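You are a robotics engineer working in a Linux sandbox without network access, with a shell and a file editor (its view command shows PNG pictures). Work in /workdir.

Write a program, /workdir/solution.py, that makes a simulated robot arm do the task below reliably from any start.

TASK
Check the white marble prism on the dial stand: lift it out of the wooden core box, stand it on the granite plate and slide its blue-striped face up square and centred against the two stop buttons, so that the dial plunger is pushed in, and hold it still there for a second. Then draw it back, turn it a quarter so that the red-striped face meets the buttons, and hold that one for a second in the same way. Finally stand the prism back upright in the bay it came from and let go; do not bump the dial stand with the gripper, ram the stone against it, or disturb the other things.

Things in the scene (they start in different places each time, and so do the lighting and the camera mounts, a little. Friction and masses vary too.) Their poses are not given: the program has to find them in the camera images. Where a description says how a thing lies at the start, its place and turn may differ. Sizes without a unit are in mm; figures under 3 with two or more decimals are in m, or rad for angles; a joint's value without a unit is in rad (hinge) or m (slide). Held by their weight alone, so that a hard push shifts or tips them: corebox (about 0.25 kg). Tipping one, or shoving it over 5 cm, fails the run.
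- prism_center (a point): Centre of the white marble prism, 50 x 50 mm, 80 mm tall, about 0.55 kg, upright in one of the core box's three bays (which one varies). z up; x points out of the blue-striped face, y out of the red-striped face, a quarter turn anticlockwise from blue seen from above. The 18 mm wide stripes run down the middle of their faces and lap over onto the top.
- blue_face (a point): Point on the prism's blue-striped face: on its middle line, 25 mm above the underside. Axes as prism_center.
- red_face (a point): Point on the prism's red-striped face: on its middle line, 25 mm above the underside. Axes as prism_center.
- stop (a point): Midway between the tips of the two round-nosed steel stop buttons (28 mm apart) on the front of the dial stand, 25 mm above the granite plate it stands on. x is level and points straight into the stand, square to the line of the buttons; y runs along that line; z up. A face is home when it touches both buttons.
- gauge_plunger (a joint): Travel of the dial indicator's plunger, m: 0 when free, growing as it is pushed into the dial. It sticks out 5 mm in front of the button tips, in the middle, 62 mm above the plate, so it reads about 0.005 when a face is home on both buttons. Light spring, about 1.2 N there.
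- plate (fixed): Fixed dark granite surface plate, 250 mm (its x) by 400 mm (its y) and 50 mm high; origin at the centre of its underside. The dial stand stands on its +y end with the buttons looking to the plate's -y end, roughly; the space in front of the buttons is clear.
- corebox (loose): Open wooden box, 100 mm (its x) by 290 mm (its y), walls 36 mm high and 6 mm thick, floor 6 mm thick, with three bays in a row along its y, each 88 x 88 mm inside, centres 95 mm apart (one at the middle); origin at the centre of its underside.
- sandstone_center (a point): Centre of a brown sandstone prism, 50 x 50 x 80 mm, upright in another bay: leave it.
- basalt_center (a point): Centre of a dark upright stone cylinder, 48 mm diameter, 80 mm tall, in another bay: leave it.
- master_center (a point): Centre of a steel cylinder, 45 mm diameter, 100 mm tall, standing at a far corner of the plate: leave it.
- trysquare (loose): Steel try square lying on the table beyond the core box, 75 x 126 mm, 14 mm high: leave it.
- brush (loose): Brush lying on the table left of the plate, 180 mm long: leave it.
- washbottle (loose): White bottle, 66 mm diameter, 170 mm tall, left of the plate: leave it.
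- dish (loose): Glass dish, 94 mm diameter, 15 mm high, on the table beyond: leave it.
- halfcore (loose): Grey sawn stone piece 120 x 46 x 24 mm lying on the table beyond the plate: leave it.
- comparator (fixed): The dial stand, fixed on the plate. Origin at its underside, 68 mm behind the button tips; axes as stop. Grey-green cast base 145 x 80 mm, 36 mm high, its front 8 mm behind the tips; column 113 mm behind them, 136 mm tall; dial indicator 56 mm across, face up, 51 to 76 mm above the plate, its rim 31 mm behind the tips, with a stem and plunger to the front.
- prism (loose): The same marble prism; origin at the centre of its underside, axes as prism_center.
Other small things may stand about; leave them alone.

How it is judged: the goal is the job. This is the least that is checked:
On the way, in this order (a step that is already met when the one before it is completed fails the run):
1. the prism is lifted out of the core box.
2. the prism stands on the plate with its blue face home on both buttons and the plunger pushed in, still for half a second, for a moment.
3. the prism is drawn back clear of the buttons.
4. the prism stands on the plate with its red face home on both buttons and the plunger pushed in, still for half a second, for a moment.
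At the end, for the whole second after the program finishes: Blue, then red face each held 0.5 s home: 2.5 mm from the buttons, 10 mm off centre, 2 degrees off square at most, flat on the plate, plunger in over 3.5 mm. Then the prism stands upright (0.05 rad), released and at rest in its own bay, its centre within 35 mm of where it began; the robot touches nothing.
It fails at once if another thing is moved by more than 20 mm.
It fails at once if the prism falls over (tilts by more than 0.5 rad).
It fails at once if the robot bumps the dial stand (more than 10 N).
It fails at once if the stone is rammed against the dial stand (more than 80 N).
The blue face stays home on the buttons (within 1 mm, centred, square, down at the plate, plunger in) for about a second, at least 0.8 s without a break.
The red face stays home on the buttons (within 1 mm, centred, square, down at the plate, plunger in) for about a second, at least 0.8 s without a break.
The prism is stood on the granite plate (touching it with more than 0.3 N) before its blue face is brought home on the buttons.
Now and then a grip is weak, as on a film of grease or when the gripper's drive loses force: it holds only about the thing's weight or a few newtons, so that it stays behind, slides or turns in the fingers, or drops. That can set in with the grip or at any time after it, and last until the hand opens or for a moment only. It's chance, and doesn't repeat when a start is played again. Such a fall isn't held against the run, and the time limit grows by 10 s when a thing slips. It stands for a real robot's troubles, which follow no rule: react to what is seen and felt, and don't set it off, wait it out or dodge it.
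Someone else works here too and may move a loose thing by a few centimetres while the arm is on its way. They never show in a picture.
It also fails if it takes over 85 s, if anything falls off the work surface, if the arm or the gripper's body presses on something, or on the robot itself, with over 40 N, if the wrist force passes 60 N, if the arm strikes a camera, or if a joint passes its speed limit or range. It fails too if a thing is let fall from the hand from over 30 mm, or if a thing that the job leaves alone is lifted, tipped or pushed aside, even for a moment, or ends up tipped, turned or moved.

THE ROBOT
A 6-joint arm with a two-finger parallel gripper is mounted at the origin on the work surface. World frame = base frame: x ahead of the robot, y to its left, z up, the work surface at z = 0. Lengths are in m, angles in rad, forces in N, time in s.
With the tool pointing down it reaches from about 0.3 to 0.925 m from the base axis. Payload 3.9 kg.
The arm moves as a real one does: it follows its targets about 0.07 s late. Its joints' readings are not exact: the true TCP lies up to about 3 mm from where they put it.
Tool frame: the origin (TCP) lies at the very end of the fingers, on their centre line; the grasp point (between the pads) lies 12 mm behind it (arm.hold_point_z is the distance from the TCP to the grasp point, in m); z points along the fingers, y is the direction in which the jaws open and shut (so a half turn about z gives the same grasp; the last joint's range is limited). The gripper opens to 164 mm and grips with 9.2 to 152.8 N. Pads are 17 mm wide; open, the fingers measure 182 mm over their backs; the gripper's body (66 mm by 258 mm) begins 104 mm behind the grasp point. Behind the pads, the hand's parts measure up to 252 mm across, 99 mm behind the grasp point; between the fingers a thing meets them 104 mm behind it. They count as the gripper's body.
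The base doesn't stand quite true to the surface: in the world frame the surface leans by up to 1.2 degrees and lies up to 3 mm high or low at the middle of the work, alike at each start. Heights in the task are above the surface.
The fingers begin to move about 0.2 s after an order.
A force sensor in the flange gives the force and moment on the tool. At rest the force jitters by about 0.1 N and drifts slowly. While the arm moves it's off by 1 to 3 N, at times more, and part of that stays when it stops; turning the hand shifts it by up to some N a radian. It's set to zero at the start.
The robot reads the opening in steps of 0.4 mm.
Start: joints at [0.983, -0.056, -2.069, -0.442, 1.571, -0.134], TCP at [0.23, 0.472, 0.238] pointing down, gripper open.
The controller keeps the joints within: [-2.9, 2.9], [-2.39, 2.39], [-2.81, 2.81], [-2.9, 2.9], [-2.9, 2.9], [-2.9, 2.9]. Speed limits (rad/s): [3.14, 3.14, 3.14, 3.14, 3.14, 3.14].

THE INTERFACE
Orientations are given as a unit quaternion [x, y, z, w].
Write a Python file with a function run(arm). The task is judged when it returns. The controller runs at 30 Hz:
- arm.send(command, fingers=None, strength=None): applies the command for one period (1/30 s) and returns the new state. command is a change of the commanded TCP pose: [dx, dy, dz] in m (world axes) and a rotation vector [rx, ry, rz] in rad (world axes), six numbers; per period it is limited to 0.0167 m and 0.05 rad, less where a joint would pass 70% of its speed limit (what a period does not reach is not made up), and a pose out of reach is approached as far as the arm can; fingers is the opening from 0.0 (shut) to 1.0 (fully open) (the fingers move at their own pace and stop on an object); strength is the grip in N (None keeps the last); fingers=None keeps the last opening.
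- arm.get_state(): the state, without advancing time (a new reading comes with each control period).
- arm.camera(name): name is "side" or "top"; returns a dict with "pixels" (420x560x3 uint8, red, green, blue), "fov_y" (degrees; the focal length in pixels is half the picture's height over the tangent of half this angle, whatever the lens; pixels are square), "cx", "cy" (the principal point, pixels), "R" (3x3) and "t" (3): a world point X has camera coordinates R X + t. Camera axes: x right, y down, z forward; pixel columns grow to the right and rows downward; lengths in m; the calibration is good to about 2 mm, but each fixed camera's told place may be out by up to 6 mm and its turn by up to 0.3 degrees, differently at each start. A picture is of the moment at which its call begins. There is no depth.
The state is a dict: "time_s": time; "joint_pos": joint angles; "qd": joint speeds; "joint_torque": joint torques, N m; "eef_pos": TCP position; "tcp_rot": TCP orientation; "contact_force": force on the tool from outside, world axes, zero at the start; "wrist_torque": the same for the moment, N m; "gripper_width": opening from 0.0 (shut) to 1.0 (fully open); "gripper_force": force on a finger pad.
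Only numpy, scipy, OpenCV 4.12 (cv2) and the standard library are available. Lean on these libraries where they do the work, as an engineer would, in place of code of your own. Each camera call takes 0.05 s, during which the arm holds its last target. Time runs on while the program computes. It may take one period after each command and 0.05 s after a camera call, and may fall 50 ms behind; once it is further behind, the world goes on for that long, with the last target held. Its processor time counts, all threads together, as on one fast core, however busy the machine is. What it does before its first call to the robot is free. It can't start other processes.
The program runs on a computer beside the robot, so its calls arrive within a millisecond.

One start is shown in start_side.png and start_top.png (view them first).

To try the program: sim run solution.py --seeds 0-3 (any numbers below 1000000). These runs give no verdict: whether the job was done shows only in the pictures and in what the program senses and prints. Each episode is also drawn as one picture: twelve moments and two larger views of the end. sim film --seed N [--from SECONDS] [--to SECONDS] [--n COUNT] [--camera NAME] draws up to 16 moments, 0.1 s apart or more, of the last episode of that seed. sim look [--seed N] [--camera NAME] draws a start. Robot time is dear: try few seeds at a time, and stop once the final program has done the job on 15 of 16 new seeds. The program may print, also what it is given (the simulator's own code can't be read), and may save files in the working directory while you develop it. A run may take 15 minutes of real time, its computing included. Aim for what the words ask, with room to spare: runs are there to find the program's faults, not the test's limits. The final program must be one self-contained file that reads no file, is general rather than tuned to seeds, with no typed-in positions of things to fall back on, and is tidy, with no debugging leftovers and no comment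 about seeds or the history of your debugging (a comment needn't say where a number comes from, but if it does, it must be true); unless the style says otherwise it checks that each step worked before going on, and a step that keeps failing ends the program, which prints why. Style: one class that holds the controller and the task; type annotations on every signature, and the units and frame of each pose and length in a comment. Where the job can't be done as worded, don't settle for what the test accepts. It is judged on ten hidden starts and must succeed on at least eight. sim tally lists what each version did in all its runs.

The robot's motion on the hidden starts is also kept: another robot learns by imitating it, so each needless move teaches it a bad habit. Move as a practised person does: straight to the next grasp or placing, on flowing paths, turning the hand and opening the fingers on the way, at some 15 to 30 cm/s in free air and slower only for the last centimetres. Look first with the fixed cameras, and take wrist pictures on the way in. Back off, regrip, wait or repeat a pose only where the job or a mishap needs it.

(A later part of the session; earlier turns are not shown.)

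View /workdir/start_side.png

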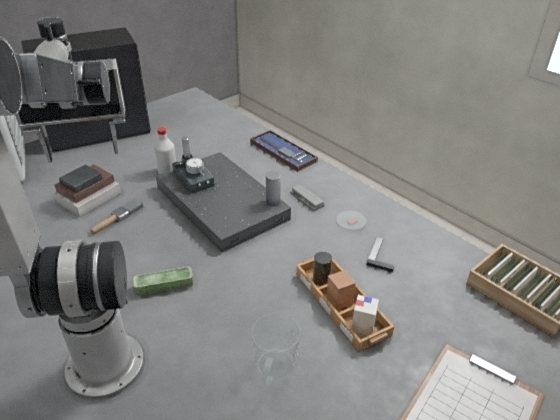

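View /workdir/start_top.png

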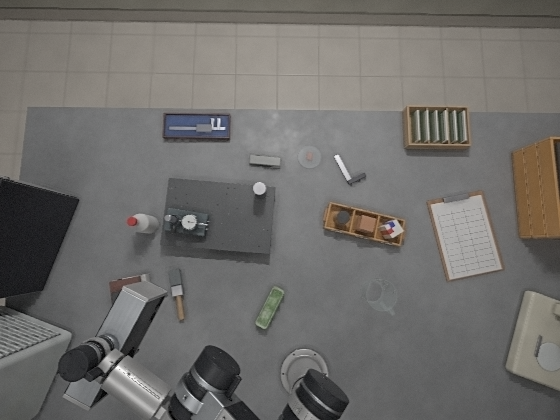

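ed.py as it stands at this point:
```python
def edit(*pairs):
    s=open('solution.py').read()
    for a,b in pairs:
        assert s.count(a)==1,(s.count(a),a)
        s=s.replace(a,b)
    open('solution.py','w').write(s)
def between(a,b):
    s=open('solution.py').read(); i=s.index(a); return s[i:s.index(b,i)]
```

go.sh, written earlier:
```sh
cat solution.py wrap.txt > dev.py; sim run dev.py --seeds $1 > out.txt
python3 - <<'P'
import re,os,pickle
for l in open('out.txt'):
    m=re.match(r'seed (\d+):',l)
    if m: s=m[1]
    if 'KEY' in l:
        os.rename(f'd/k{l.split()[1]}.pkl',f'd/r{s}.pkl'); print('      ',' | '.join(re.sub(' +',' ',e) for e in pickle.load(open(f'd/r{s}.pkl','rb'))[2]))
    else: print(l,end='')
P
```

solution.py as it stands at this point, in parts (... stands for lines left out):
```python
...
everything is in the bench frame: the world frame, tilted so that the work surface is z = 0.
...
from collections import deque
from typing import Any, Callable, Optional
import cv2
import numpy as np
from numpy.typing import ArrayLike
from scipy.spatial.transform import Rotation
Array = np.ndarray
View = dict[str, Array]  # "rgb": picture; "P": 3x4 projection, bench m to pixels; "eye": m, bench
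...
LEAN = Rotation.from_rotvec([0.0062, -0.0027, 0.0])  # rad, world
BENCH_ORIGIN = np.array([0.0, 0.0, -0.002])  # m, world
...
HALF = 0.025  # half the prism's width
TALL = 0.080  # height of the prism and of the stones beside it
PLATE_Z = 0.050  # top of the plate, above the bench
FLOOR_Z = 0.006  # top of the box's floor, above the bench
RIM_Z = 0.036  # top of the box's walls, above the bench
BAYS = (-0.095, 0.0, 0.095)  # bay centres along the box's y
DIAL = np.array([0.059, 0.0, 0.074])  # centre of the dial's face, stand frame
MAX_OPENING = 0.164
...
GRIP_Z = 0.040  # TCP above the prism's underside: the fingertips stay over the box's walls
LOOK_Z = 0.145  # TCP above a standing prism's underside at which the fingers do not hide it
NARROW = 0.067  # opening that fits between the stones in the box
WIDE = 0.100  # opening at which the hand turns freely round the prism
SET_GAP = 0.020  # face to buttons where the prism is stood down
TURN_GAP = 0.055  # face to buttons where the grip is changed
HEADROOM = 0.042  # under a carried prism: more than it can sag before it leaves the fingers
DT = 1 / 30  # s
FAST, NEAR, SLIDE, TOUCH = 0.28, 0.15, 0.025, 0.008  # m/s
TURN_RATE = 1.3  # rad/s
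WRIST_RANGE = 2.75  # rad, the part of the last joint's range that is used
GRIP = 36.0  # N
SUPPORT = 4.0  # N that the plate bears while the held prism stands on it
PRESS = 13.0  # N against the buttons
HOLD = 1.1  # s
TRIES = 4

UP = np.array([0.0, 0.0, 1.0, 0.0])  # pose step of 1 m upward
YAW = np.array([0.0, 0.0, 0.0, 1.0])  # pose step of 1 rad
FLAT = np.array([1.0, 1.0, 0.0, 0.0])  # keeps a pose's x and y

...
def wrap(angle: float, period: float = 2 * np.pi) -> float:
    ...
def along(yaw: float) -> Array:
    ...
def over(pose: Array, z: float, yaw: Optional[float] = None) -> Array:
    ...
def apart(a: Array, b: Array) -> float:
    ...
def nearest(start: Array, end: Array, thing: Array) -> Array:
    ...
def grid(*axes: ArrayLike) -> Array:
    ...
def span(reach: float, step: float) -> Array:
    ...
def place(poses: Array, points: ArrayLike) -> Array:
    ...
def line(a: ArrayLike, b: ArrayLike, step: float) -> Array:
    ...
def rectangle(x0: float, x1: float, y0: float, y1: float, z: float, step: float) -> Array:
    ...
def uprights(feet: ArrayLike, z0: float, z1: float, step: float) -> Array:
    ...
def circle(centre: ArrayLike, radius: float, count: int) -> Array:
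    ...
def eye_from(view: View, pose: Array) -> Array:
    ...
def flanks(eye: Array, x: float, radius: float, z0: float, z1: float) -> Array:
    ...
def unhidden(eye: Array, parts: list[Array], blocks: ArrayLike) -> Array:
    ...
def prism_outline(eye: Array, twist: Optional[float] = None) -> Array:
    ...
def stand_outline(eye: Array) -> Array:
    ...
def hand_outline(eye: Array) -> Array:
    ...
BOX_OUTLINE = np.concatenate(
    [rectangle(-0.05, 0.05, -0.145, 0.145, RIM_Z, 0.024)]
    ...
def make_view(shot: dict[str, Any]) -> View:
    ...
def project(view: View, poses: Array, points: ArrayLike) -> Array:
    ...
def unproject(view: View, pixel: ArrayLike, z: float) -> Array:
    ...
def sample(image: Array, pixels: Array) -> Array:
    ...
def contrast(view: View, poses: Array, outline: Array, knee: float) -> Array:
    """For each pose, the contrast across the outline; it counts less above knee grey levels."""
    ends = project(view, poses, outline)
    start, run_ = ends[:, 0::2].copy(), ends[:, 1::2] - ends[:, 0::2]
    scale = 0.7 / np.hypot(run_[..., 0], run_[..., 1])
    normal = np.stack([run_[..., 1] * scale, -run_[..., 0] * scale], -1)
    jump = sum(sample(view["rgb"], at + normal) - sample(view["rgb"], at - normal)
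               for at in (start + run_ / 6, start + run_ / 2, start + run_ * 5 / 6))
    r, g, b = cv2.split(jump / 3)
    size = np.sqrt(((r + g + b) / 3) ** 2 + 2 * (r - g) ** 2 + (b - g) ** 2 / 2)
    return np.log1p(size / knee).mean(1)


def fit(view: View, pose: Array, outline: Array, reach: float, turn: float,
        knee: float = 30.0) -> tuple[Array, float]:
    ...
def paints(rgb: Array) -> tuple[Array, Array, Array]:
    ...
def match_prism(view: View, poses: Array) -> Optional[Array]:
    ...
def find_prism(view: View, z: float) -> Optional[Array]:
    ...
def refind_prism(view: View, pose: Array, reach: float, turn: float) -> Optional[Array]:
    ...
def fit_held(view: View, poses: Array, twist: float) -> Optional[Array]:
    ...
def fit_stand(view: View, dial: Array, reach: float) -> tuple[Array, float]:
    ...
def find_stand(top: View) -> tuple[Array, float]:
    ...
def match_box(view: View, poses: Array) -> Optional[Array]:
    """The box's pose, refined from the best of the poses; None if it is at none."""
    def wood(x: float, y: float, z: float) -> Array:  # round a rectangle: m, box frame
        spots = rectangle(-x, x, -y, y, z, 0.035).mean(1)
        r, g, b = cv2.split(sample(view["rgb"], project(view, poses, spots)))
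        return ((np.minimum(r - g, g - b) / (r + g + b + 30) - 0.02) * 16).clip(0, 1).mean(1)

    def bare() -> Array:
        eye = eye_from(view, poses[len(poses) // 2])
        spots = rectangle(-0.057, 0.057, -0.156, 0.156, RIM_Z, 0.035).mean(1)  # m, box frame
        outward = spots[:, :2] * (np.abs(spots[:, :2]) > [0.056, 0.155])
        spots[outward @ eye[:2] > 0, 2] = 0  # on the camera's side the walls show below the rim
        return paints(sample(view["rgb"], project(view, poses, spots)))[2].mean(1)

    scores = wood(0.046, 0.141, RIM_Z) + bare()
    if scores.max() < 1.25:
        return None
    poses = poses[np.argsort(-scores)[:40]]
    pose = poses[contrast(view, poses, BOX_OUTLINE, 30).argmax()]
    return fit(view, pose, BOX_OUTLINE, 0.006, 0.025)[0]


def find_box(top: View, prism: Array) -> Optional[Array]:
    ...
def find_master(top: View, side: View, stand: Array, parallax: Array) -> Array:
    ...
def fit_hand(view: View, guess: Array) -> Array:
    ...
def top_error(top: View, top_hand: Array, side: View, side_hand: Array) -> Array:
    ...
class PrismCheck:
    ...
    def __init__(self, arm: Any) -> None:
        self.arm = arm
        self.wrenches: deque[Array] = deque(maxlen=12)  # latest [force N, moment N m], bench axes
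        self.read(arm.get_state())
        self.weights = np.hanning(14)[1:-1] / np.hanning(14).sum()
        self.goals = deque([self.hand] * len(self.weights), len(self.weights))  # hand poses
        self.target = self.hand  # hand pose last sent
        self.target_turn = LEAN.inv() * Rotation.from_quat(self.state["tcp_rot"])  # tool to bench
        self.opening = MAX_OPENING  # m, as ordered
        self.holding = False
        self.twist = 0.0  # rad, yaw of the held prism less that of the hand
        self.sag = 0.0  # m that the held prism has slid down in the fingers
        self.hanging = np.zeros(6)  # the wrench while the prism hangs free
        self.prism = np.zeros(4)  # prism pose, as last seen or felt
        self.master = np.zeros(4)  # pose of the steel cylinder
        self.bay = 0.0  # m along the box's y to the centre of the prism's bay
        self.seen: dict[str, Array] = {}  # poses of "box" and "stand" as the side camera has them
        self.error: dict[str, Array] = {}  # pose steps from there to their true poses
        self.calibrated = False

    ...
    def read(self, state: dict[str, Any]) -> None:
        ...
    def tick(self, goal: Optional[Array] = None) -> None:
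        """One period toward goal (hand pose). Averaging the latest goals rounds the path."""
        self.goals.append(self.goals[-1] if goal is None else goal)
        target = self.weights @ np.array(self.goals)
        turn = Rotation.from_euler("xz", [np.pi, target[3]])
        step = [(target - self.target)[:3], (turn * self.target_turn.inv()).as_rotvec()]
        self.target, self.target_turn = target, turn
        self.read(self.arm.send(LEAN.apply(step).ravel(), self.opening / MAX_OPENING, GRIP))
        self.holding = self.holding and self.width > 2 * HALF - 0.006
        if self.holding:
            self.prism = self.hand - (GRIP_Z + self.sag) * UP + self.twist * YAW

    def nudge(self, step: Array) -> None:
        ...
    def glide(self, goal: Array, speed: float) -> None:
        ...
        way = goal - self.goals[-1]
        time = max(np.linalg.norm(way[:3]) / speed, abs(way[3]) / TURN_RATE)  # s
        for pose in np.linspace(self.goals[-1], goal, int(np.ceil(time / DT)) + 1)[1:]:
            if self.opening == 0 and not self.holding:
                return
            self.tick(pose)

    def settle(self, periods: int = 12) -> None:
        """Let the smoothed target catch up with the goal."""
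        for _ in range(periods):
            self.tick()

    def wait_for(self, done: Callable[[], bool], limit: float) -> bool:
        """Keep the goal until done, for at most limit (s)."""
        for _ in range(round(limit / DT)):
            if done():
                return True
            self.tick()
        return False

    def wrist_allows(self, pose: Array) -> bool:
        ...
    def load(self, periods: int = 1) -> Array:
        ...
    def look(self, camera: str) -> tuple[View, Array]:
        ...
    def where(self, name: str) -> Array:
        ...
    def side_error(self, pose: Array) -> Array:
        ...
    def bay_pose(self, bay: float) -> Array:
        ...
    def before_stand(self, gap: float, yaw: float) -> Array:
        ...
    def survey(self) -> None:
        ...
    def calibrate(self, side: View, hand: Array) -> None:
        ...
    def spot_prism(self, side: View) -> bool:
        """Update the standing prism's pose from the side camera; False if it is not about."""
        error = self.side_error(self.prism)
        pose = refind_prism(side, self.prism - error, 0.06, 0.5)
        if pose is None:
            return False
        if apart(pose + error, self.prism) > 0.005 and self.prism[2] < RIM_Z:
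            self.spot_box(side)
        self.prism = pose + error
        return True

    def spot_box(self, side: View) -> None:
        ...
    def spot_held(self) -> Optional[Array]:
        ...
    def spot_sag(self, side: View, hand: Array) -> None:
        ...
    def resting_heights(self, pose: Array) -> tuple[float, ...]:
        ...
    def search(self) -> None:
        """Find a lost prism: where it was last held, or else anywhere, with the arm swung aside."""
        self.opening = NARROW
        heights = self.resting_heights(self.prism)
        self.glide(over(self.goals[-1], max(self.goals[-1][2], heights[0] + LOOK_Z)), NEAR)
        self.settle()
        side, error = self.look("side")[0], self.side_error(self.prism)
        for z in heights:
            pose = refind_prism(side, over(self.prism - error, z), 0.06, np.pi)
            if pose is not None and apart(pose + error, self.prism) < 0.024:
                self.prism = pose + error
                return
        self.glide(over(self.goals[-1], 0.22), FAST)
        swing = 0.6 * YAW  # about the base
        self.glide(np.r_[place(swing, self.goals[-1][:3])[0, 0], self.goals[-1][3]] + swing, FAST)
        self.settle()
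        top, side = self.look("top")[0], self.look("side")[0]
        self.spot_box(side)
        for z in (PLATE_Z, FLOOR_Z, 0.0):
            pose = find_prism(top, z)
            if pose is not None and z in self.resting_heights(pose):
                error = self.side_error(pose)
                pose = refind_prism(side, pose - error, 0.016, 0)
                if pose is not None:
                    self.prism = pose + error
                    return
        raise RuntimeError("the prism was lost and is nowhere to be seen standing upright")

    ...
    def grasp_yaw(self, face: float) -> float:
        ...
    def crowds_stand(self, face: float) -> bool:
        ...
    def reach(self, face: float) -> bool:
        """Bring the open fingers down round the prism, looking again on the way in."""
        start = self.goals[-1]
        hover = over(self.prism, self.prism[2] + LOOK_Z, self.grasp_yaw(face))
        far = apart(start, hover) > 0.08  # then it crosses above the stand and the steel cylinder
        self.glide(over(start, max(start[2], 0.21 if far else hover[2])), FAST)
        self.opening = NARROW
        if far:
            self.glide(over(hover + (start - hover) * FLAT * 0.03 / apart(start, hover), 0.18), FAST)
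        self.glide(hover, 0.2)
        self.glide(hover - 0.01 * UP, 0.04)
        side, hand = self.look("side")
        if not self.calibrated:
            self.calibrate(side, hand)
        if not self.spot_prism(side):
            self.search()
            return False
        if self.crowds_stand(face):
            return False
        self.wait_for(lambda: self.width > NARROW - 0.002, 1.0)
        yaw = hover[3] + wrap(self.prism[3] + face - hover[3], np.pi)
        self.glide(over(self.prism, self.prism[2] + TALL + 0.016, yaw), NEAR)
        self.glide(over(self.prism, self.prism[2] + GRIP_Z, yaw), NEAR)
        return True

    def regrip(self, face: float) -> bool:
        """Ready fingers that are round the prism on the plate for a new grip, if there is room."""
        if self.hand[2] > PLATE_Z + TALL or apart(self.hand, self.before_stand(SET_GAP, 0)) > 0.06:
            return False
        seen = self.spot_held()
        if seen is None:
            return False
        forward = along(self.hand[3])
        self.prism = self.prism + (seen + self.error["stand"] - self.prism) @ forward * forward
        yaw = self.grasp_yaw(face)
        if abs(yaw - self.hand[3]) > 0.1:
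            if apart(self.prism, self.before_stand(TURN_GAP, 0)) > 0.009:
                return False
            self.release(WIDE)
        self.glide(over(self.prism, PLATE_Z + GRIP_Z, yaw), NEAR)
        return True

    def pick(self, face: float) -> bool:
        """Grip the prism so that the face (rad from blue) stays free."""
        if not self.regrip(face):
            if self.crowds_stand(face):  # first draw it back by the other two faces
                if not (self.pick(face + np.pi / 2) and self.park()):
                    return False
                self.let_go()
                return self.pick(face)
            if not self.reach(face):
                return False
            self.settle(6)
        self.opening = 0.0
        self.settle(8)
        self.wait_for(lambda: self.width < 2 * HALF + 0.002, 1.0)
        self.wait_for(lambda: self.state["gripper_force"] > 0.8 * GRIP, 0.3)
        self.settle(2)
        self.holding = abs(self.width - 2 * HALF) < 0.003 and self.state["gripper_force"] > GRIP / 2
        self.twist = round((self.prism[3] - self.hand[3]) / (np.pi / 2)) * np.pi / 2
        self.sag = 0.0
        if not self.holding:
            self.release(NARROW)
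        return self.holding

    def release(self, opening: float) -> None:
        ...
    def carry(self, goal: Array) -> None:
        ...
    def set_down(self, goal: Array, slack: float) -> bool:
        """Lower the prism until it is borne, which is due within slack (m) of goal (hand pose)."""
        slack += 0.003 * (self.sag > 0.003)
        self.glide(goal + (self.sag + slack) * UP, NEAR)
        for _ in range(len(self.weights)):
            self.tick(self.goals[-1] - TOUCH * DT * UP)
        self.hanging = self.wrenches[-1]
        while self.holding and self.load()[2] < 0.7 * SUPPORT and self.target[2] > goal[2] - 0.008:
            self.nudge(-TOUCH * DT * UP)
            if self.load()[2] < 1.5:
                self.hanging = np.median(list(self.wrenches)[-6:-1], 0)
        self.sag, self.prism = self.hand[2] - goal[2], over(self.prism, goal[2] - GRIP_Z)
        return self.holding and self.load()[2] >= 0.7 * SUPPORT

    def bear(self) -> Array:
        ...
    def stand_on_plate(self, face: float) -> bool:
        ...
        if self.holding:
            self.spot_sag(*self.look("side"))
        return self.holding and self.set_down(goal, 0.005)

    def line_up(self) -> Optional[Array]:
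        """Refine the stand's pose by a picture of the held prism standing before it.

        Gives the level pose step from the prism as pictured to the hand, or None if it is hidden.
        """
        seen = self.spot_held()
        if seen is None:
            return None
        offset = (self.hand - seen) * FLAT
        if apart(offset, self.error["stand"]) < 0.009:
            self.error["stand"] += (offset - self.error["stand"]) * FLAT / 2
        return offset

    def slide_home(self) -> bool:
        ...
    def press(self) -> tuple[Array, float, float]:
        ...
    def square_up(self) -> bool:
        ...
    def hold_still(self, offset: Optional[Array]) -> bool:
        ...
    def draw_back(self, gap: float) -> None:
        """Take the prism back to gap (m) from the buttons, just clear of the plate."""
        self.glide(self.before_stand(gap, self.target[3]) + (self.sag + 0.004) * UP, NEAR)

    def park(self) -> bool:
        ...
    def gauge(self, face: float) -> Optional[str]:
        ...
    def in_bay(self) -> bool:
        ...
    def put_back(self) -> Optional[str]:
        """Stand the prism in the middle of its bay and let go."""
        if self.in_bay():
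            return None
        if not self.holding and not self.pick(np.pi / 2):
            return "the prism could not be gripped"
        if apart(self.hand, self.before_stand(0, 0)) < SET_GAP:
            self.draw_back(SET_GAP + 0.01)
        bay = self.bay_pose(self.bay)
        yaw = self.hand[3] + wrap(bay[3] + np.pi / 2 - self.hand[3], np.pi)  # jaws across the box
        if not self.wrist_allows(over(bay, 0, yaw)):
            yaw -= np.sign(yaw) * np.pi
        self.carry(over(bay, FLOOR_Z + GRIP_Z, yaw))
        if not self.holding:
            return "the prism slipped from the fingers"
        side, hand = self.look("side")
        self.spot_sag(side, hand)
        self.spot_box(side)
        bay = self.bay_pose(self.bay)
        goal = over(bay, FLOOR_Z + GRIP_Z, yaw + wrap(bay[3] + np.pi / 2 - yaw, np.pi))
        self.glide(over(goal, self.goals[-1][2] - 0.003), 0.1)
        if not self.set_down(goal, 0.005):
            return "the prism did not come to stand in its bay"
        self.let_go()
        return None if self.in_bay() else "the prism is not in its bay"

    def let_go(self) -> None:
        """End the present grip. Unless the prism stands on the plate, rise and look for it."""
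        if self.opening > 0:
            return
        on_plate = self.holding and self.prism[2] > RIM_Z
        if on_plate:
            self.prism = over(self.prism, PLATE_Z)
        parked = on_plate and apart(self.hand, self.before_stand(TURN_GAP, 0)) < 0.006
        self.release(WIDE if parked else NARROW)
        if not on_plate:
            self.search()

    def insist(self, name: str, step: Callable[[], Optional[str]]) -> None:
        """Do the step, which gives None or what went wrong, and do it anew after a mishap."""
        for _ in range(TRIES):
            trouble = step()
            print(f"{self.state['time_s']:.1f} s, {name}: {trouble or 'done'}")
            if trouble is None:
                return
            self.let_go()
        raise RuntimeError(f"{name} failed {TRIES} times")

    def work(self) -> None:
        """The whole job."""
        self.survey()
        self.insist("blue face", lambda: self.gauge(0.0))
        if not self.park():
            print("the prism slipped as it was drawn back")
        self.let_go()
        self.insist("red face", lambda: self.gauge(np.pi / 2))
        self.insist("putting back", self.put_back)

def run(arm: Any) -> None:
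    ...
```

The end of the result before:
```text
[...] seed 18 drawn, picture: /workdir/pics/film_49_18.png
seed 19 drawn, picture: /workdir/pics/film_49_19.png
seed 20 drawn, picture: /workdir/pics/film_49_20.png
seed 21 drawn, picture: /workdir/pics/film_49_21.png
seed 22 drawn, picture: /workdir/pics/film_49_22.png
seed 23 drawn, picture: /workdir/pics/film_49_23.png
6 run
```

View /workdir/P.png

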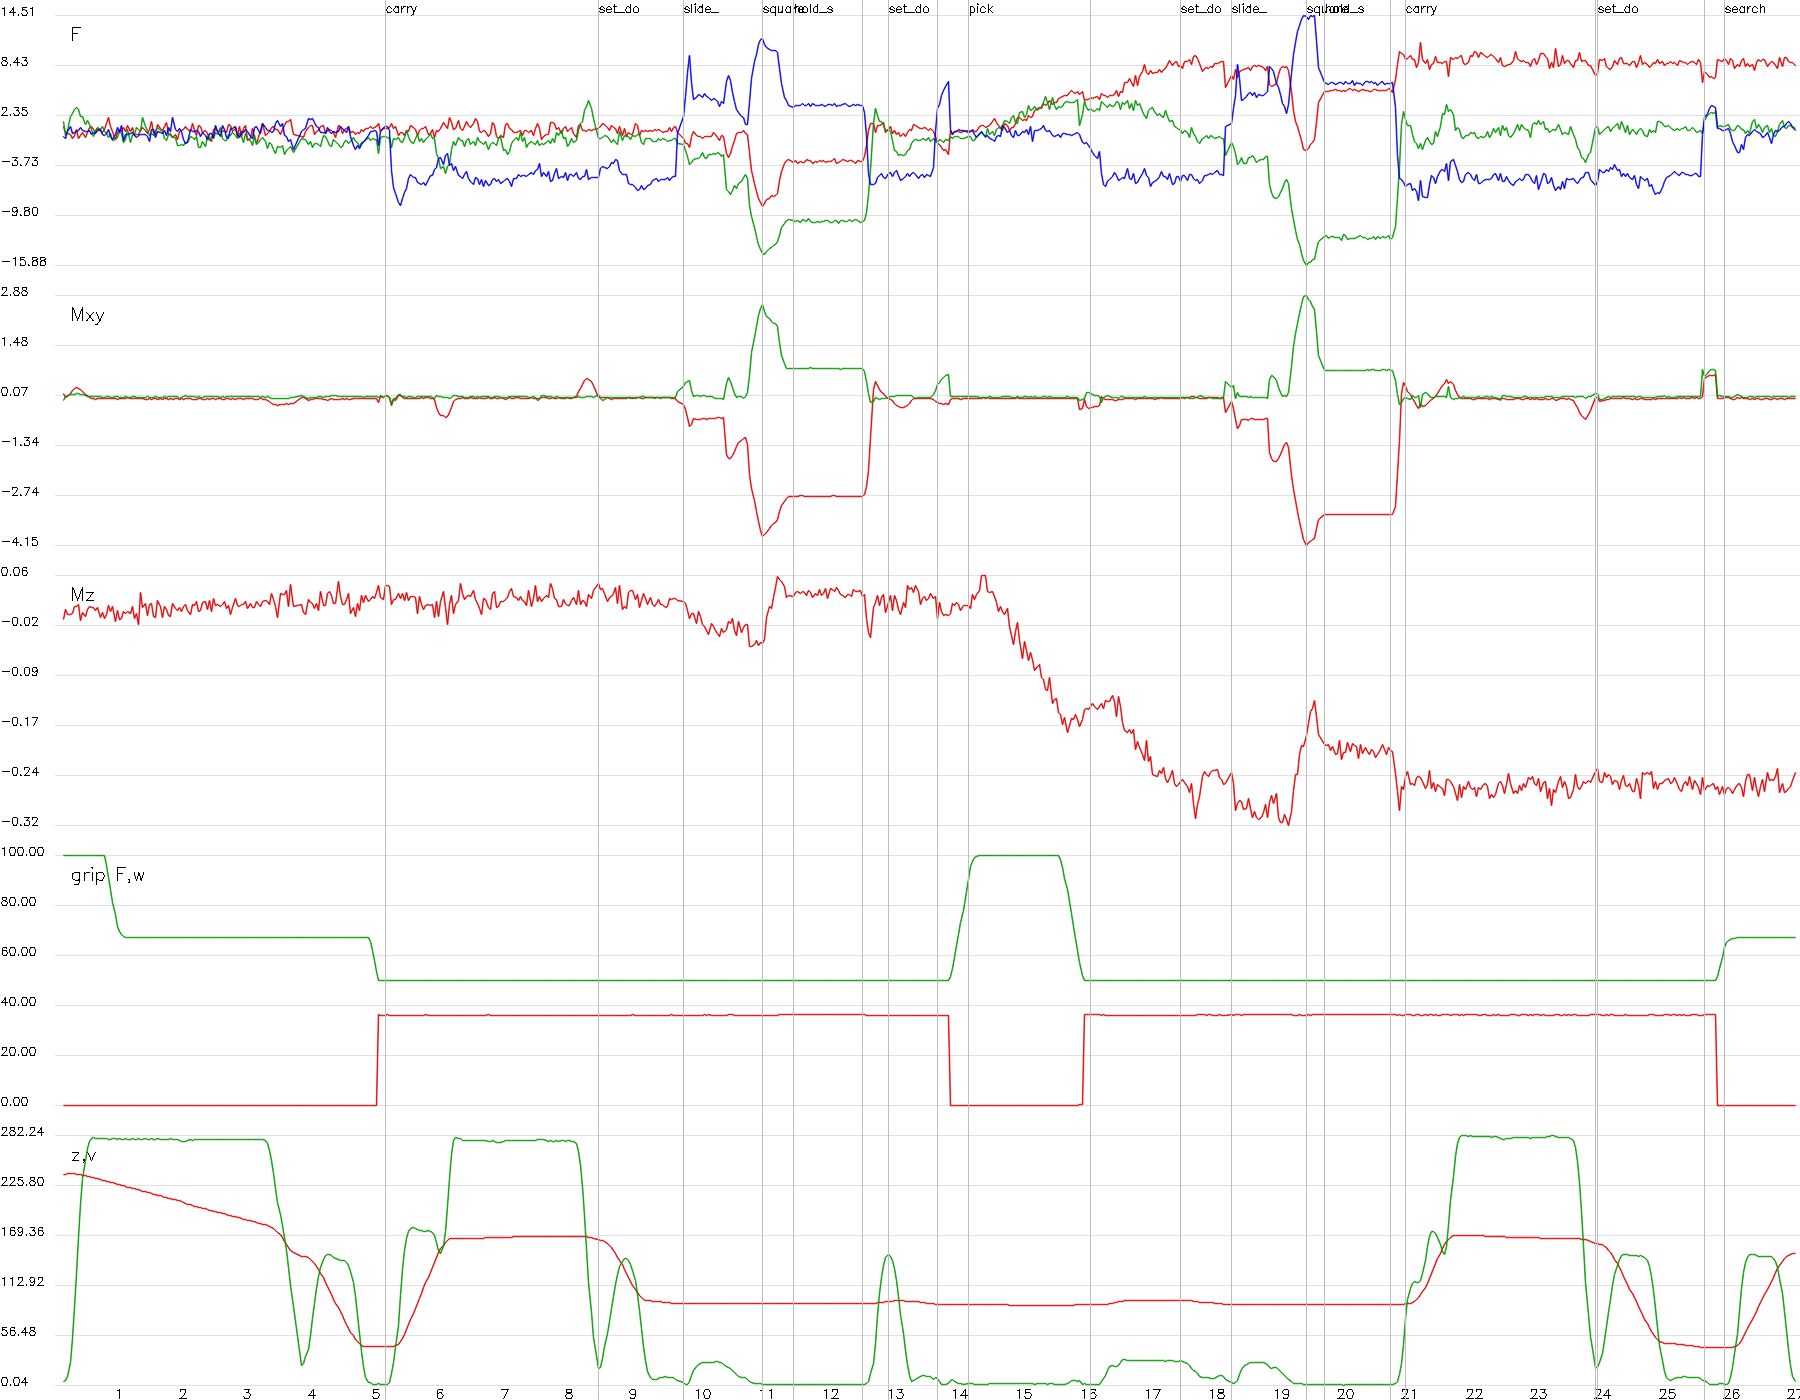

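```bash
cd /workdir; sim film --seed 20 --from 5.9 --to 6.87 --n 9 --camera side; sim film --seed 22 --from 21.3 --to 22.4 --n 9 --camera side; python3 - <<'E'
import pickle,numpy as np,cv2
np.set_printoptions(precision=1,suppress=True)
for s,a,b in((20,5.9,7),(22,21.3,21.9)):
    log,pics,ev=pickle.load(open(f'd/r{s}.pkl','rb'))
    for l in log:
        q=l[3]
        if a<q['time_s']<b: print(l[0],round(q['time_s'],2),q['eef_pos']*1e3,q['contact_force'],round(q['gripper_width']*164,1),round(q['gripper_force'],1))
    if s==20: A=pics[-1][3]['pixels']
f=lambda a:cv2.resize(a[100:330,150:400,::-1],None,fx=2.4,fy=2.4,interpolation=cv2.INTER_CUBIC)
cv2.imwrite('Z.png',np.hstack([f(A),f(pics[-1][3]['pixels']),f(pics[-2][3]['pixels'])]))
E
```

View /workdir/Z.png

```text
picture: /workdir/pics/part_0_20.png
picture: /workdir/pics/part_1_22.png
carry 5.93 [476.7 -75.  142.8] [-2.7 -1.5 -5.8] 49.9 35.9
carry 5.97 [477.5 -65.8 142.8] [-3.4 -1.1 -4.8] 49.9 35.9
carry 6.0 [478.4 -56.5 142.9] [-3.7 -1.  -5.1] 49.9 35.9
carry 6.03 [479.2 -47.3 143. ] [-4.4 -1.9 -5.5] 49.9 35.9
carry 6.07 [480.  -38.1 143. ] [-2.8 -2.1 -4.5] 49.9 35.9
carry 6.1 [480.7 -28.8 143. ] [-3.5 -1.  -6.5] 49.9 35.9
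carry 6.13 [481.2 -19.5 143. ] [-3.9 -1.9 -4.3] 49.9 35.9
carry 6.17 [481.7 -10.2 142.9] [-3.3 -1.5 -4.7] 49.9 35.9
carry 6.2 [482.4  -0.9 142.8] [-3.9 -2.5 -4.3] 49.9 35.9
carry 6.23 [483.1   8.2 142.9] [-3.5 -1.1 -4.2] 49.9 35.9
carry 6.27 [483.9  17.2 143. ] [-4.  -0.3 -4.8] 49.9 35.9
carry 6.3 [484.7  25.9 142.9] [-5.2 -0.3 -4.2] 49.9 35.9
carry 6.33 [485.3  33.9 142.8] [-4.8 -0.5 -4.3] 49.9 35.9
carry 6.37 [486.   41.  142.6] [-4.3  1.5 -4.2] 49.9 35.9
carry 6.4 [486.5  46.8 142.2] [-3.8  1.4 -4.9] 49.9 35.9
carry 6.43 [486.9  51.3 141.6] [-4.6  0.5 -4.5] 49.9 35.9
carry 6.47 [487.5  54.3 141.1] [-4.4 -0.6  0.2] 51.0 0.0
carry 6.5 [488.3  56.3 140.6] [-4.7 -1.   0.6] 51.4 0.0
set_down 6.58 [489.7  57.5 139.7] [-4.7 -3.6  0.3] 51.7 0.0
set_down 6.62 [490.   57.4 139.2] [-4.6 -3.1  1.5] 52.1 0.0
set_down 6.65 [490.2  57.4 138.3] [-4.  -2.9  1.2] 52.1 0.0
set_down 6.68 [490.2  57.3 137. ] [-4.4 -2.2  0.8] 52.1 0.0
set_down 6.72 [490.1  57.3 135.2] [-4.8 -2.4  1.1] 52.1 0.0
set_down 6.75 [489.9  57.3 133.1] [-4.4 -1.8  1.4] 52.1 0.0
set_down 6.78 [489.9  57.3 130.7] [-4.3 -2.   1.1] 52.1 0.0
set_down 6.82 [490.   57.2 128.2] [-22.1  -2.7  45.5] 52.1 26.1
set_down 6.85 [492.7  56.8 128. ] [-20.6  -4.5  65.7] 52.1 31.3
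carry 21.33 [497.9 124.1 168.4] [ 2.1  4.4 -5.8] 49.9 36.0
carry 21.37 [497.8 114.7 168.3] [ 3.6  3.2 -5.1] 49.9 36.0
carry 21.4 [497.7 105.4 168.2] [ 2.3  4.1 -6.9] 49.9 36.0
carry 21.43 [497.6  96.1 168.1] [ 1.9  3.1 -5.9] 49.9 36.0
carry 21.47 [497.5  86.7 168. ] [ 2.5  2.4 -5.8] 49.9 36.0
carry 21.5 [497.6  77.4 168. ] [ 2.2  3.2 -5.7] 49.9 36.0
carry 21.53 [497.7  68.2 167.9] [ 1.2  2.7 -6. ] 49.9 36.0
carry 21.57 [498.4  59.1 168.1] [ 1.   3.9 -0.5] 51.0 0.0
carry 21.6 [499.7  50.  168.4] [3.9 3.6 1.4] 51.4 0.0
carry 21.63 [500.9  41.2 168.4] [1.2 2.8 0.4] 51.7 0.0
carry 21.67 [502.8  32.5 168.4] [0.9 2.1 0.1] 50.2 0.0
carry 21.7 [505.3  24.  168.3] [1.7 3.2 0.6] 46.9 0.0
carry 21.73 [508.5  15.6 168.4] [2.6 3.5 0.7] 42.7 0.0
 21.77 [512.1   7.3 168.4] [3.1 3.2 0.4] 38.2 0.0
 21.8 [516.   -0.8 168.5] [3.  2.4 0.7] 33.4 0.0
 21.83 [520.   -8.9 168.6] [ 3.1  2.8 -0.1] 28.5 0.0
 21.87 [523.8 -16.5 168.6] [3.1 0.9 0.1] 23.6 0.0
```

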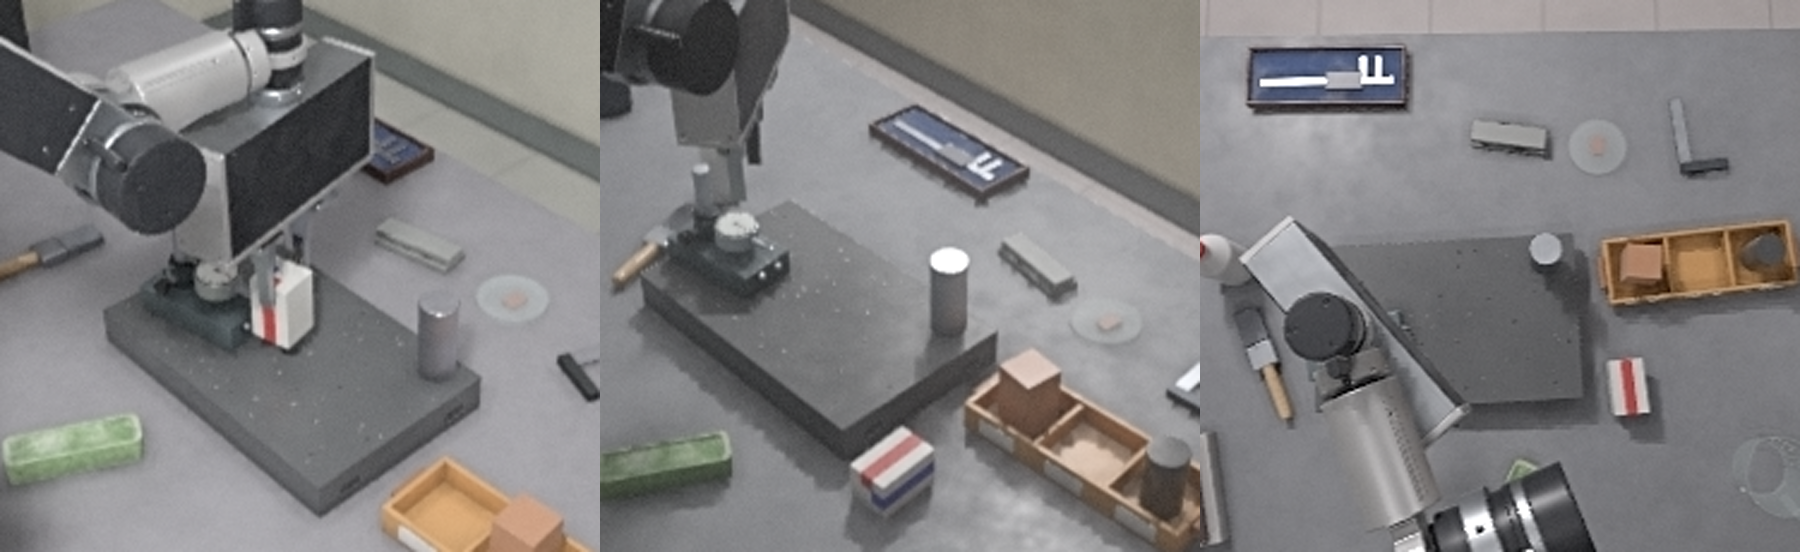

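```bash
cd /workdir; python3 - <<'E'
from ed import *
edit(('''        self.holding = self.holding and self.width > 2 * HALF - 0.006
''','''        self.untouched = self.untouched + 1 if self.state["gripper_force"] < 0.3 else 0
        self.holding = self.holding and self.width > 2 * HALF - 0.006 and self.untouched < 4
'''),
('''        self.twist = 0.0 ''','''        self.untouched = 0  # periods for which the pads have felt nothing
        self.twist = 0.0 '''),
('''        self.master = np.zeros(4)''','''        self.stood = np.zeros(4)  # prism pose from which it was last taken
        self.master = np.zeros(4)'''),
(between("    def glide","    def settle"),'''    def follow(self, goals: Array) -> bool:
        """Take one goal (hand pose) a period; False if the prism is lost or the hand runs aground."""
        for goal in goals:
            lost = self.opening == 0 and not self.holding
            if (lost or self.wrenches[-1][2] > JAM) and goal[2] < self.hand[2] - 0.002:
                self.nudge((self.hand[2] + 0.002 - self.target[2]) * UP)
                self.settle(4)
                return False
            if lost:
                return False
            self.tick(goal)
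        return True

    def glide(self, goal: Array, speed: float) -> bool:
        """Follow a line to goal (hand pose) at speed (m/s), flowing on into the next move."""
        way = goal - self.goals[-1]
        time = max(np.linalg.norm(way[:3]) / speed, abs(way[3]) / TURN_RATE)  # s
        return self.follow(np.linspace(self.goals[-1], goal, int(np.ceil(time / DT)) + 1)[1:])

'''),
("HOLD = 1.1","JAM = 15.0  # N upward that end a descent\nHOLD = 1.1"),
('''        self.glide(over(self.prism, self.prism[2] + GRIP_Z, yaw), NEAR)
        return True
''','''        grasp = over(self.prism, self.prism[2] + GRIP_Z, yaw)
        return self.glide(grasp, NEAR) and self.follow(np.tile(grasp, (6, 1)))
'''),
('''                return False
            self.settle(6)
''','''                return False
'''),
('''        self.glide(goal + (self.sag + slack) * UP, NEAR)
        for _ in range(len(self.weights)):
            self.tick(self.goals[-1] - TOUCH * DT * UP)
''','''        if self.glide(goal + (self.sag + slack) * UP, NEAR):
            self.glide(self.goals[-1] - len(self.weights) * TOUCH * DT * UP, TOUCH)
'''),
('''        self.sag, self.prism = self.hand[2] - goal[2], over(self.prism, goal[2] - GRIP_Z)
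''','''        self.sag = self.hand[2] - goal[2]
        self.prism = over(self.prism, goal[2] - GRIP_Z)
'''),
('''        for z in heights:
            pose = refind_prism(side, over(self.prism - error, z), 0.06, np.pi)
            if pose is not None and apart(pose + error, self.prism) < 0.024:
''','''        for guess in [*(over(self.prism, z) for z in heights), self.stood]:
            pose = refind_prism(side, guess - error, 0.06, np.pi)
            if pose is not None and apart(pose + error, guess) < 0.024:
'''),
("Find a lost prism: where it was last held, or else anywhere, with the arm swung aside.","Find the prism where it left the hand or last stood, or else with the arm swung aside."),
('''        self.sag = 0.0
        if not self.holding:''','''        self.sag, self.stood = 0.0, self.prism
        if not self.holding:'''),
('''clear of the plate."""
''','''clear of the plate."""
        self.stood = self.prism
'''),
("if self.hand[2] > PLATE_Z + TALL or apart(self.hand, self.before_stand(SET_GAP, 0)) > 0.06:","if (self.hand[2] > PLATE_Z + TALL - 0.005\n                or apart(self.hand, self.before_stand(SET_GAP, 0)) > 0.06):"),
(between("        self.carry(over(bay, FLOOR_Z + GRIP_Z, yaw))","    def let_go"),'''        for _ in range(TRIES):
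            self.carry(over(bay, FLOOR_Z + GRIP_Z, yaw))
            if not self.holding:
                return "the prism slipped from the fingers"
            side, hand = self.look("side")
            self.spot_sag(side, hand)
            self.spot_box(side)
            bay, sag = self.bay_pose(self.bay), self.sag
            goal = over(bay, FLOOR_Z + GRIP_Z, yaw + wrap(bay[3] + np.pi / 2 - yaw, np.pi))
            self.glide(over(goal, self.goals[-1][2] - 0.003), 0.1)
            if not self.set_down(goal, 0.005):
                return "the prism did not come to stand in its bay"
            if self.sag < sag + 0.02:  # else it met something above the floor, and is lifted again
                self.let_go()
                return None if self.in_bay() else "the prism is not in its bay"
        raise RuntimeError("something keeps the prism from going down into its bay")

'''),
("        if seen is None:\n            return None\n        offset = (self.hand - seen) * FLAT\n        if apart(offset, self.error[\"stand\"]) < 0.009:\n            self.error","        if seen is None or apart(self.hand - seen, self.error[\"stand\"]) > 0.012:\n            return None\n        offset = (self.hand - seen) * FLAT\n        self.error"),
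("or None if it is hidden.","or None if unseen there."),
("start, run_ = ends","start, way = ends"),("np.hypot(run_[..., 0], run_[..., 1])","np.hypot(way[..., 0], way[..., 1])"),("[run_[..., 1] * scale, -run_[..., 0]","[way[..., 1] * scale, -way[..., 0]"),("(start + run_ / 6, start + run_ / 2, start + run_ * 5 / 6)","(start + way / 6, start + way / 2, start + way * 5 / 6)"),
(between("    def wood(","    if scores.max() < 1.25"),'''    rim = rectangle(-0.046, 0.046, -0.141, 0.141, RIM_Z, 0.035).mean(1)  # m, box frame
    around = rectangle(-0.057, 0.057, -0.156, 0.156, RIM_Z, 0.035).mean(1)  # m, box frame
    outward = around[:, :2] * (np.abs(around[:, :2]) > [0.056, 0.155])
    facing = outward @ eye_from(view, poses.mean(0))[:2] > 0
    around[facing, 2] = 0  # on the camera's side the walls show below the rim
    r, g, b = cv2.split(sample(view["rgb"], project(view, poses, rim)))
    wood = ((np.minimum(r - g, g - b) / (r + g + b + 30) - 0.02) * 16).clip(0, 1)
    _, _, plain = paints(sample(view["rgb"], project(view, poses, around)))
    scores = wood.mean(1) + plain.mean(1)
'''),
)
E
echo "{20:('carry',1,50,12),19:('park',1,0,25),22:('carry',2,0,10),23:('set_down',4,8,8),18:('carry',1,0,4),17:('park',1,2,3)}" > fault.txt; bash go.sh 17-20;  bash go.sh 22-23
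```

```text
seed 17: ran (26.42 s)
  peaks (forces smoothed over 0.04 s; joint_speed as a share of its limit): {'wrist_N': 13.84, 'joint_speed': 0.42}
  printed:
    10.5 s, blue face: done
    20.0 s, red face: done
    25.1 s, putting back: done
       0.1 survey  | 3.1 calibrate [ 484.3 -194.4 6. 37.2] d [ 4.9 -8. 0. 0. ] | 3.1 spot_prism True [ 484.3 -194.4 6. 38.7] d [0. 0. 0. 1.4] | 4.5 pick True w 49.9 F 36.0 | 6.7 carry  | 6.7 spot_sag 0.0 | 7.9 set_down True [596.2 156.3 90.6 90.6] | 7.9 line_up [ 0.5 -0.7 0. 0. ] | 9.3 slide_home True gap -2.4 yaw 0.01 | 9.4 square_up True gap -2.5 yaw 0.12 | 10.5 hold_still True [12. 3.1] | 11.5 set_down True [597.4 120.4 92.4 90.6] | 11.5 park True  | 13.9 spot_prism True [596.6 133.7 50. 92.4] d [-0.6 -0.3 0. 1.7] | 15.2 pick True w 49.9 F 36.0 | 17.3 set_down True [597.2 155.7 90.6 -89.3] | 17.3 line_up [ 0.2 -0.4 0. 0. ] | 18.8 slide_home True gap -3.1 yaw 0.00 | 18.9 square_up True gap -3.2 yaw -0.04 | 20.0 hold_still True [12.3 -0.5] | 22.1 carry  | 22.1 spot_sag 0.0 | 22.1 spot_box [0. 0.1 0. 0. ] | 23.6 set_down True [ 487.3 -191.4 46.5 -85.2] | 25.1 search [ 487.3 -191.8 6. 4.8] d [ 0. -0.4 0. -0. ]
seed 18: ran (30.88 s)
  peaks (forces smoothed over 0.04 s; joint_speed as a share of its limit): {'wrist_N': 15.41, 'joint_speed': 0.42}
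  printed:
    9.8 s, blue face: the prism slid down in the fingers
    14.8 s, blue face: done
    23.3 s, red face: done
    29.5 s, putting back: done
       0.1 survey  | 3.8 calibrate [ 522.2 -380.1 6. 69. ] d [-2. -5.3 0. 0. ] | 3.8 spot_prism True [ 522. -380.3 6. 70.2] d [-0.1 -0.2 0. 1.1] | 5.1 pick True w 49.9 F 36.0 | 8.1 carry  | 8.1 spot_sag 22.3 | 9.8 set_down True [515.5 157.7 111.6 85.5] | 10.8 pick True w 49.9 F 36.0 | 11.7 set_down True [516. 157.7 90.3 85.5] | 11.7 line_up [0.1 0.4 0. 0. ] | 13.2 slide_home True gap -2.6 yaw 0.01 | 13.7 square_up True gap -2.6 yaw -0.42 | 14.8 hold_still True [12.2 -2.2] | 15.9 set_down True [512.6 123.2 90.3 85. ] | 15.9 park True  | 18.3 pick True w 49.9 F 36.0 | 20.5 set_down True [515.7 158.2 89.8 -94.9] | 20.5 line_up [0.5 1.3 0. 0. ] | 22.0 slide_home True gap -2.6 yaw 0.04 | 22.2 square_up True gap -2.6 yaw -0.20 | 23.3 hold_still True [13.1 -2.1] | 26.3 carry  | 26.3 spot_sag 0.0 | 26.3 spot_box [-0.5 -0.2 0. -0.2] | 28.1 set_down True [ 513. -386.3 45.4 -108. ] | 29.5 search [ 512.7 -385.8 6. -17.4] d [-0.2 0.5 0. 0.6]
seed 19: ran (30.23 s)
  peaks (forces smoothed over 0.04 s; joint_speed as a share of its limit): {'wrist_N': 16.82, 'joint_speed': 0.42}
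  printed:
    10.9 s, blue face: done
    the prism slipped as it was drawn back
    23.8 s, red face: done
    28.9 s, putting back: done
       0.1 survey  | 3.0 calibrate [ 535.8 -144.6 6. 90.2] d [-4.7 -8.6 0. 0. ] | 3.0 spot_prism True [ 535.4 -144.8 6. 89.1] d [-0.4 -0.1 0. -1.1] | 4.4 pick True w 49.9 F 36.0 | 6.6 carry  | 6.6 spot_sag 0.0 | 7.8 set_down True [574.3 201.4 90.6 84. ] | 7.8 line_up [ 1. -0.5 0. 0. ] | 9.2 slide_home True gap -3.1 yaw -0.00 | 9.9 square_up True gap -3.4 yaw -0.97 | 10.9 hold_still True [12.8 -0.9] | 11.3 set_down False [575.5 212.3 92.4 83.1] | 11.3 park False  | 13.2 search [574.6 219.3 50. 83.4] d [-1.2 3.1 0. 0.3] | 13.7 spot_prism True [574.6 219.3 50. 83.9] d [0. 0. 0. 0.6] | 15.1 pick True w 49.9 F 36.0 | 16.1 set_down True [570.6 165.8 90.6 83.9] | 16.1 park True  | 18.5 pick True w 49.9 F 36.0 | 18.5 pick True w 49.9 F 36.0 | 20.7 set_down True [574.9 201. 90. -97. ] | 20.7 line_up [0.3 0.4 0. 0. ] | 22.3 slide_home True gap -3.7 yaw 0.02 | 22.7 square_up True gap -3.8 yaw 0.38 | 23.8 hold_still True [11.6 2.7] | 25.9 carry  | 25.9 spot_sag 0.0 | 25.9 spot_box [-0.1 -0.1 0. 0.2] | 27.4 set_down True [ 533.4 -144.9 45.9 -100.6] | 28.9 search [ 534.4 -146.3 6. -10.9] d [ 1. -1.4 0. -0.3]
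seed 20: ran (28.17 s)
  peaks (forces smoothed over 0.04 s; joint_speed as a share of its limit): {'wrist_N': 11.14, 'joint_speed': 0.42}
  printed:
    6.8 s, blue face: the prism did not come to stand on the plate
    13.8 s, blue face: done
    21.9 s, red face: done
    26.8 s, putting back: done
       0.1 survey  | 3.2 calibrate [ 463.1 -228.7 6. 73.1] d [-1.4 2.8 0. 0. ] | 3.2 spot_prism True [ 463.1 -228.7 6. 73.3] d [0. 0. 0. 0.3] | 4.6 pick True w 49.9 F 35.9 | 6.5 carry  | 6.5 spot_sag 13.3 | 6.8 set_down False [489.4 58.2 141.6 102.5] | 7.9 search [483.8 67.6 50. 99.6] d [-6.2 9.3 0. -2.9] | 8.3 spot_prism True [483.9 67.8 50. 99.9] d [0.1 0.1 0. 0.3] | 9.7 pick True w 49.9 F 36.0 | 10.6 set_down True [490.3 58.1 90.7 102.4] | 10.6 line_up [0.4 0.1 0. 0. ] | 12.0 slide_home True gap -1.9 yaw -0.02 | 12.6 square_up True gap -2.7 yaw -1.05 | 13.8 hold_still True [11.2 -1.5] | 14.9 set_down True [496.6 23.4 90.7 101.4] | 14.9 park True  | 17.3 pick True w 49.9 F 36.0 | 19.5 set_down True [489.5 58. 89.9 -78.6] | 19.5 line_up [ 0.3 -0.6 0. 0. ] | 20.7 slide_home True gap -1.1 yaw 0.01 | 20.8 square_up True gap -1.3 yaw 0.07 | 21.9 hold_still True [10. 1.9] | 23.8 carry  | 23.8 spot_sag 0.0 | 23.8 spot_box [0. 0. 0. 0.] | 25.4 set_down True [ 466.7 -227.6 45.8 -85.7] | 26.8 search [ 466.7 -230.3 6. 5.5] d [ 0. -2.8 0. 1.1]
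seed 17 drawn, picture: /workdir/pics/film_53_17.png
seed 18 drawn, picture: /workdir/pics/film_53_18.png
seed 19 drawn, picture: /workdir/pics/film_53_19.png
seed 20 drawn, picture: /workdir/pics/film_53_20.png
4 run
seed 22: ran (30.67 s)
  peaks (forces smoothed over 0.04 s; joint_speed as a share of its limit): {'wrist_N': 13.38, 'joint_speed': 0.42}
  printed:
    11.7 s, blue face: done
    20.1 s, red face: done
    20.9 s, putting back: the prism slipped from the fingers
    29.3 s, putting back: done
       0.1 survey  | 3.2 calibrate [ 604.1 -174.3 6. 81.7] d [1.4 1. 0. 0. ] | 3.2 spot_prism True [ 604. -174.4 6. 80.2] d [-0.1 -0.1 0. -1.4] | 4.6 pick True w 49.9 F 36.0 | 7.2 carry  | 7.2 spot_sag 0.0 | 8.6 set_down True [496.9 225.7 90.7 99.3] | 8.6 line_up [-0. -0.9 0. 0. ] | 9.8 slide_home True gap -1.4 yaw -0.01 | 10.6 square_up True gap -1.7 yaw 0.72 | 11.7 hold_still True [12.2 2.9] | 12.8 set_down True [503.4 190.1 90.7 100. ] | 12.8 park True  | 15.2 pick True w 49.9 F 36.0 | 17.3 set_down True [497.6 225. 90.2 -80. ] | 17.3 line_up [ 0.1 -0.1 0. 0. ] | 18.6 slide_home True gap -1.7 yaw 0.01 | 19.0 square_up True gap -1.8 yaw 0.34 | 20.1 hold_still True [11.8 2.4] | 20.9 carry  | 22.0 search [496.9 215.8 50. 11.5] d [ -2. 1. -53.2 1.1] | 22.5 spot_prism True [496.9 215.8 50. 11.5] d [0. 0. 0. 0.] | 23.9 pick True w 49.9 F 36.0 | 26.2 carry  | 26.2 spot_sag 0.0 | 26.2 spot_box [-0.1 0.1 0. 0. ] | 27.9 set_down True [ 602.3 -173.6 46.5 -84.4] | 29.3 search [ 602.1 -173.5 6. 3.6] d [-0.3 0.1 0. -2. ]
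seed 23: ran (24.63 s)
  peaks (forces smoothed over 0.04 s; joint_speed as a share of its limit): {'wrist_N': 52.57, 'joint_speed': 0.42}
  printed:
    10.1 s, blue face: done
    18.5 s, red face: done
    23.3 s, putting back: done
       0.1 survey  | 3.0 calibrate [ 496.8 -145.1 6. 88.2] d [1. 2. 0. 0.] | 3.0 spot_prism True [ 496.4 -145.1 6. 88. ] d [-0.4 -0. 0. -0.3] | 4.3 pick True w 49.9 F 36.0 | 6.4 carry  | 6.4 spot_sag 0.0 | 7.6 set_down True [501.6 180.9 90.6 77.1] | 7.6 line_up [-0.8 -0.9 0. 0. ] | 8.9 slide_home True gap -1.7 yaw -0.00 | 9.0 square_up True gap -1.7 yaw -0.02 | 10.1 hold_still True [15.2 1.1] | 11.2 set_down True [493.2 145.8 90.6 77. ] | 11.2 park True  | 13.6 pick True w 49.9 F 36.0 | 15.8 set_down True [ 501.1 180.2 90.2 -103. ] | 15.8 line_up [-0.3 0. 0. 0. ] | 17.1 slide_home True gap -2.2 yaw 0.01 | 17.4 square_up True gap -2.1 yaw -0.11 | 18.5 hold_still True [15. 0.2] | 20.5 carry  | 20.5 spot_sag 0.0 | 20.5 spot_box [-0.4 0. 0. 0.1] | 21.9 set_down True [ 495.7 -143.9 56.9 -106.7] | 23.3 search [ 496.1 -144.7 6. -16.4] d [ 0.4 -0.8 0. 0.3]
seed 22 drawn, picture: /workdir/pics/film_55_22.png
seed 23 drawn, picture: /workdir/pics/film_55_23.png
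2 run
```

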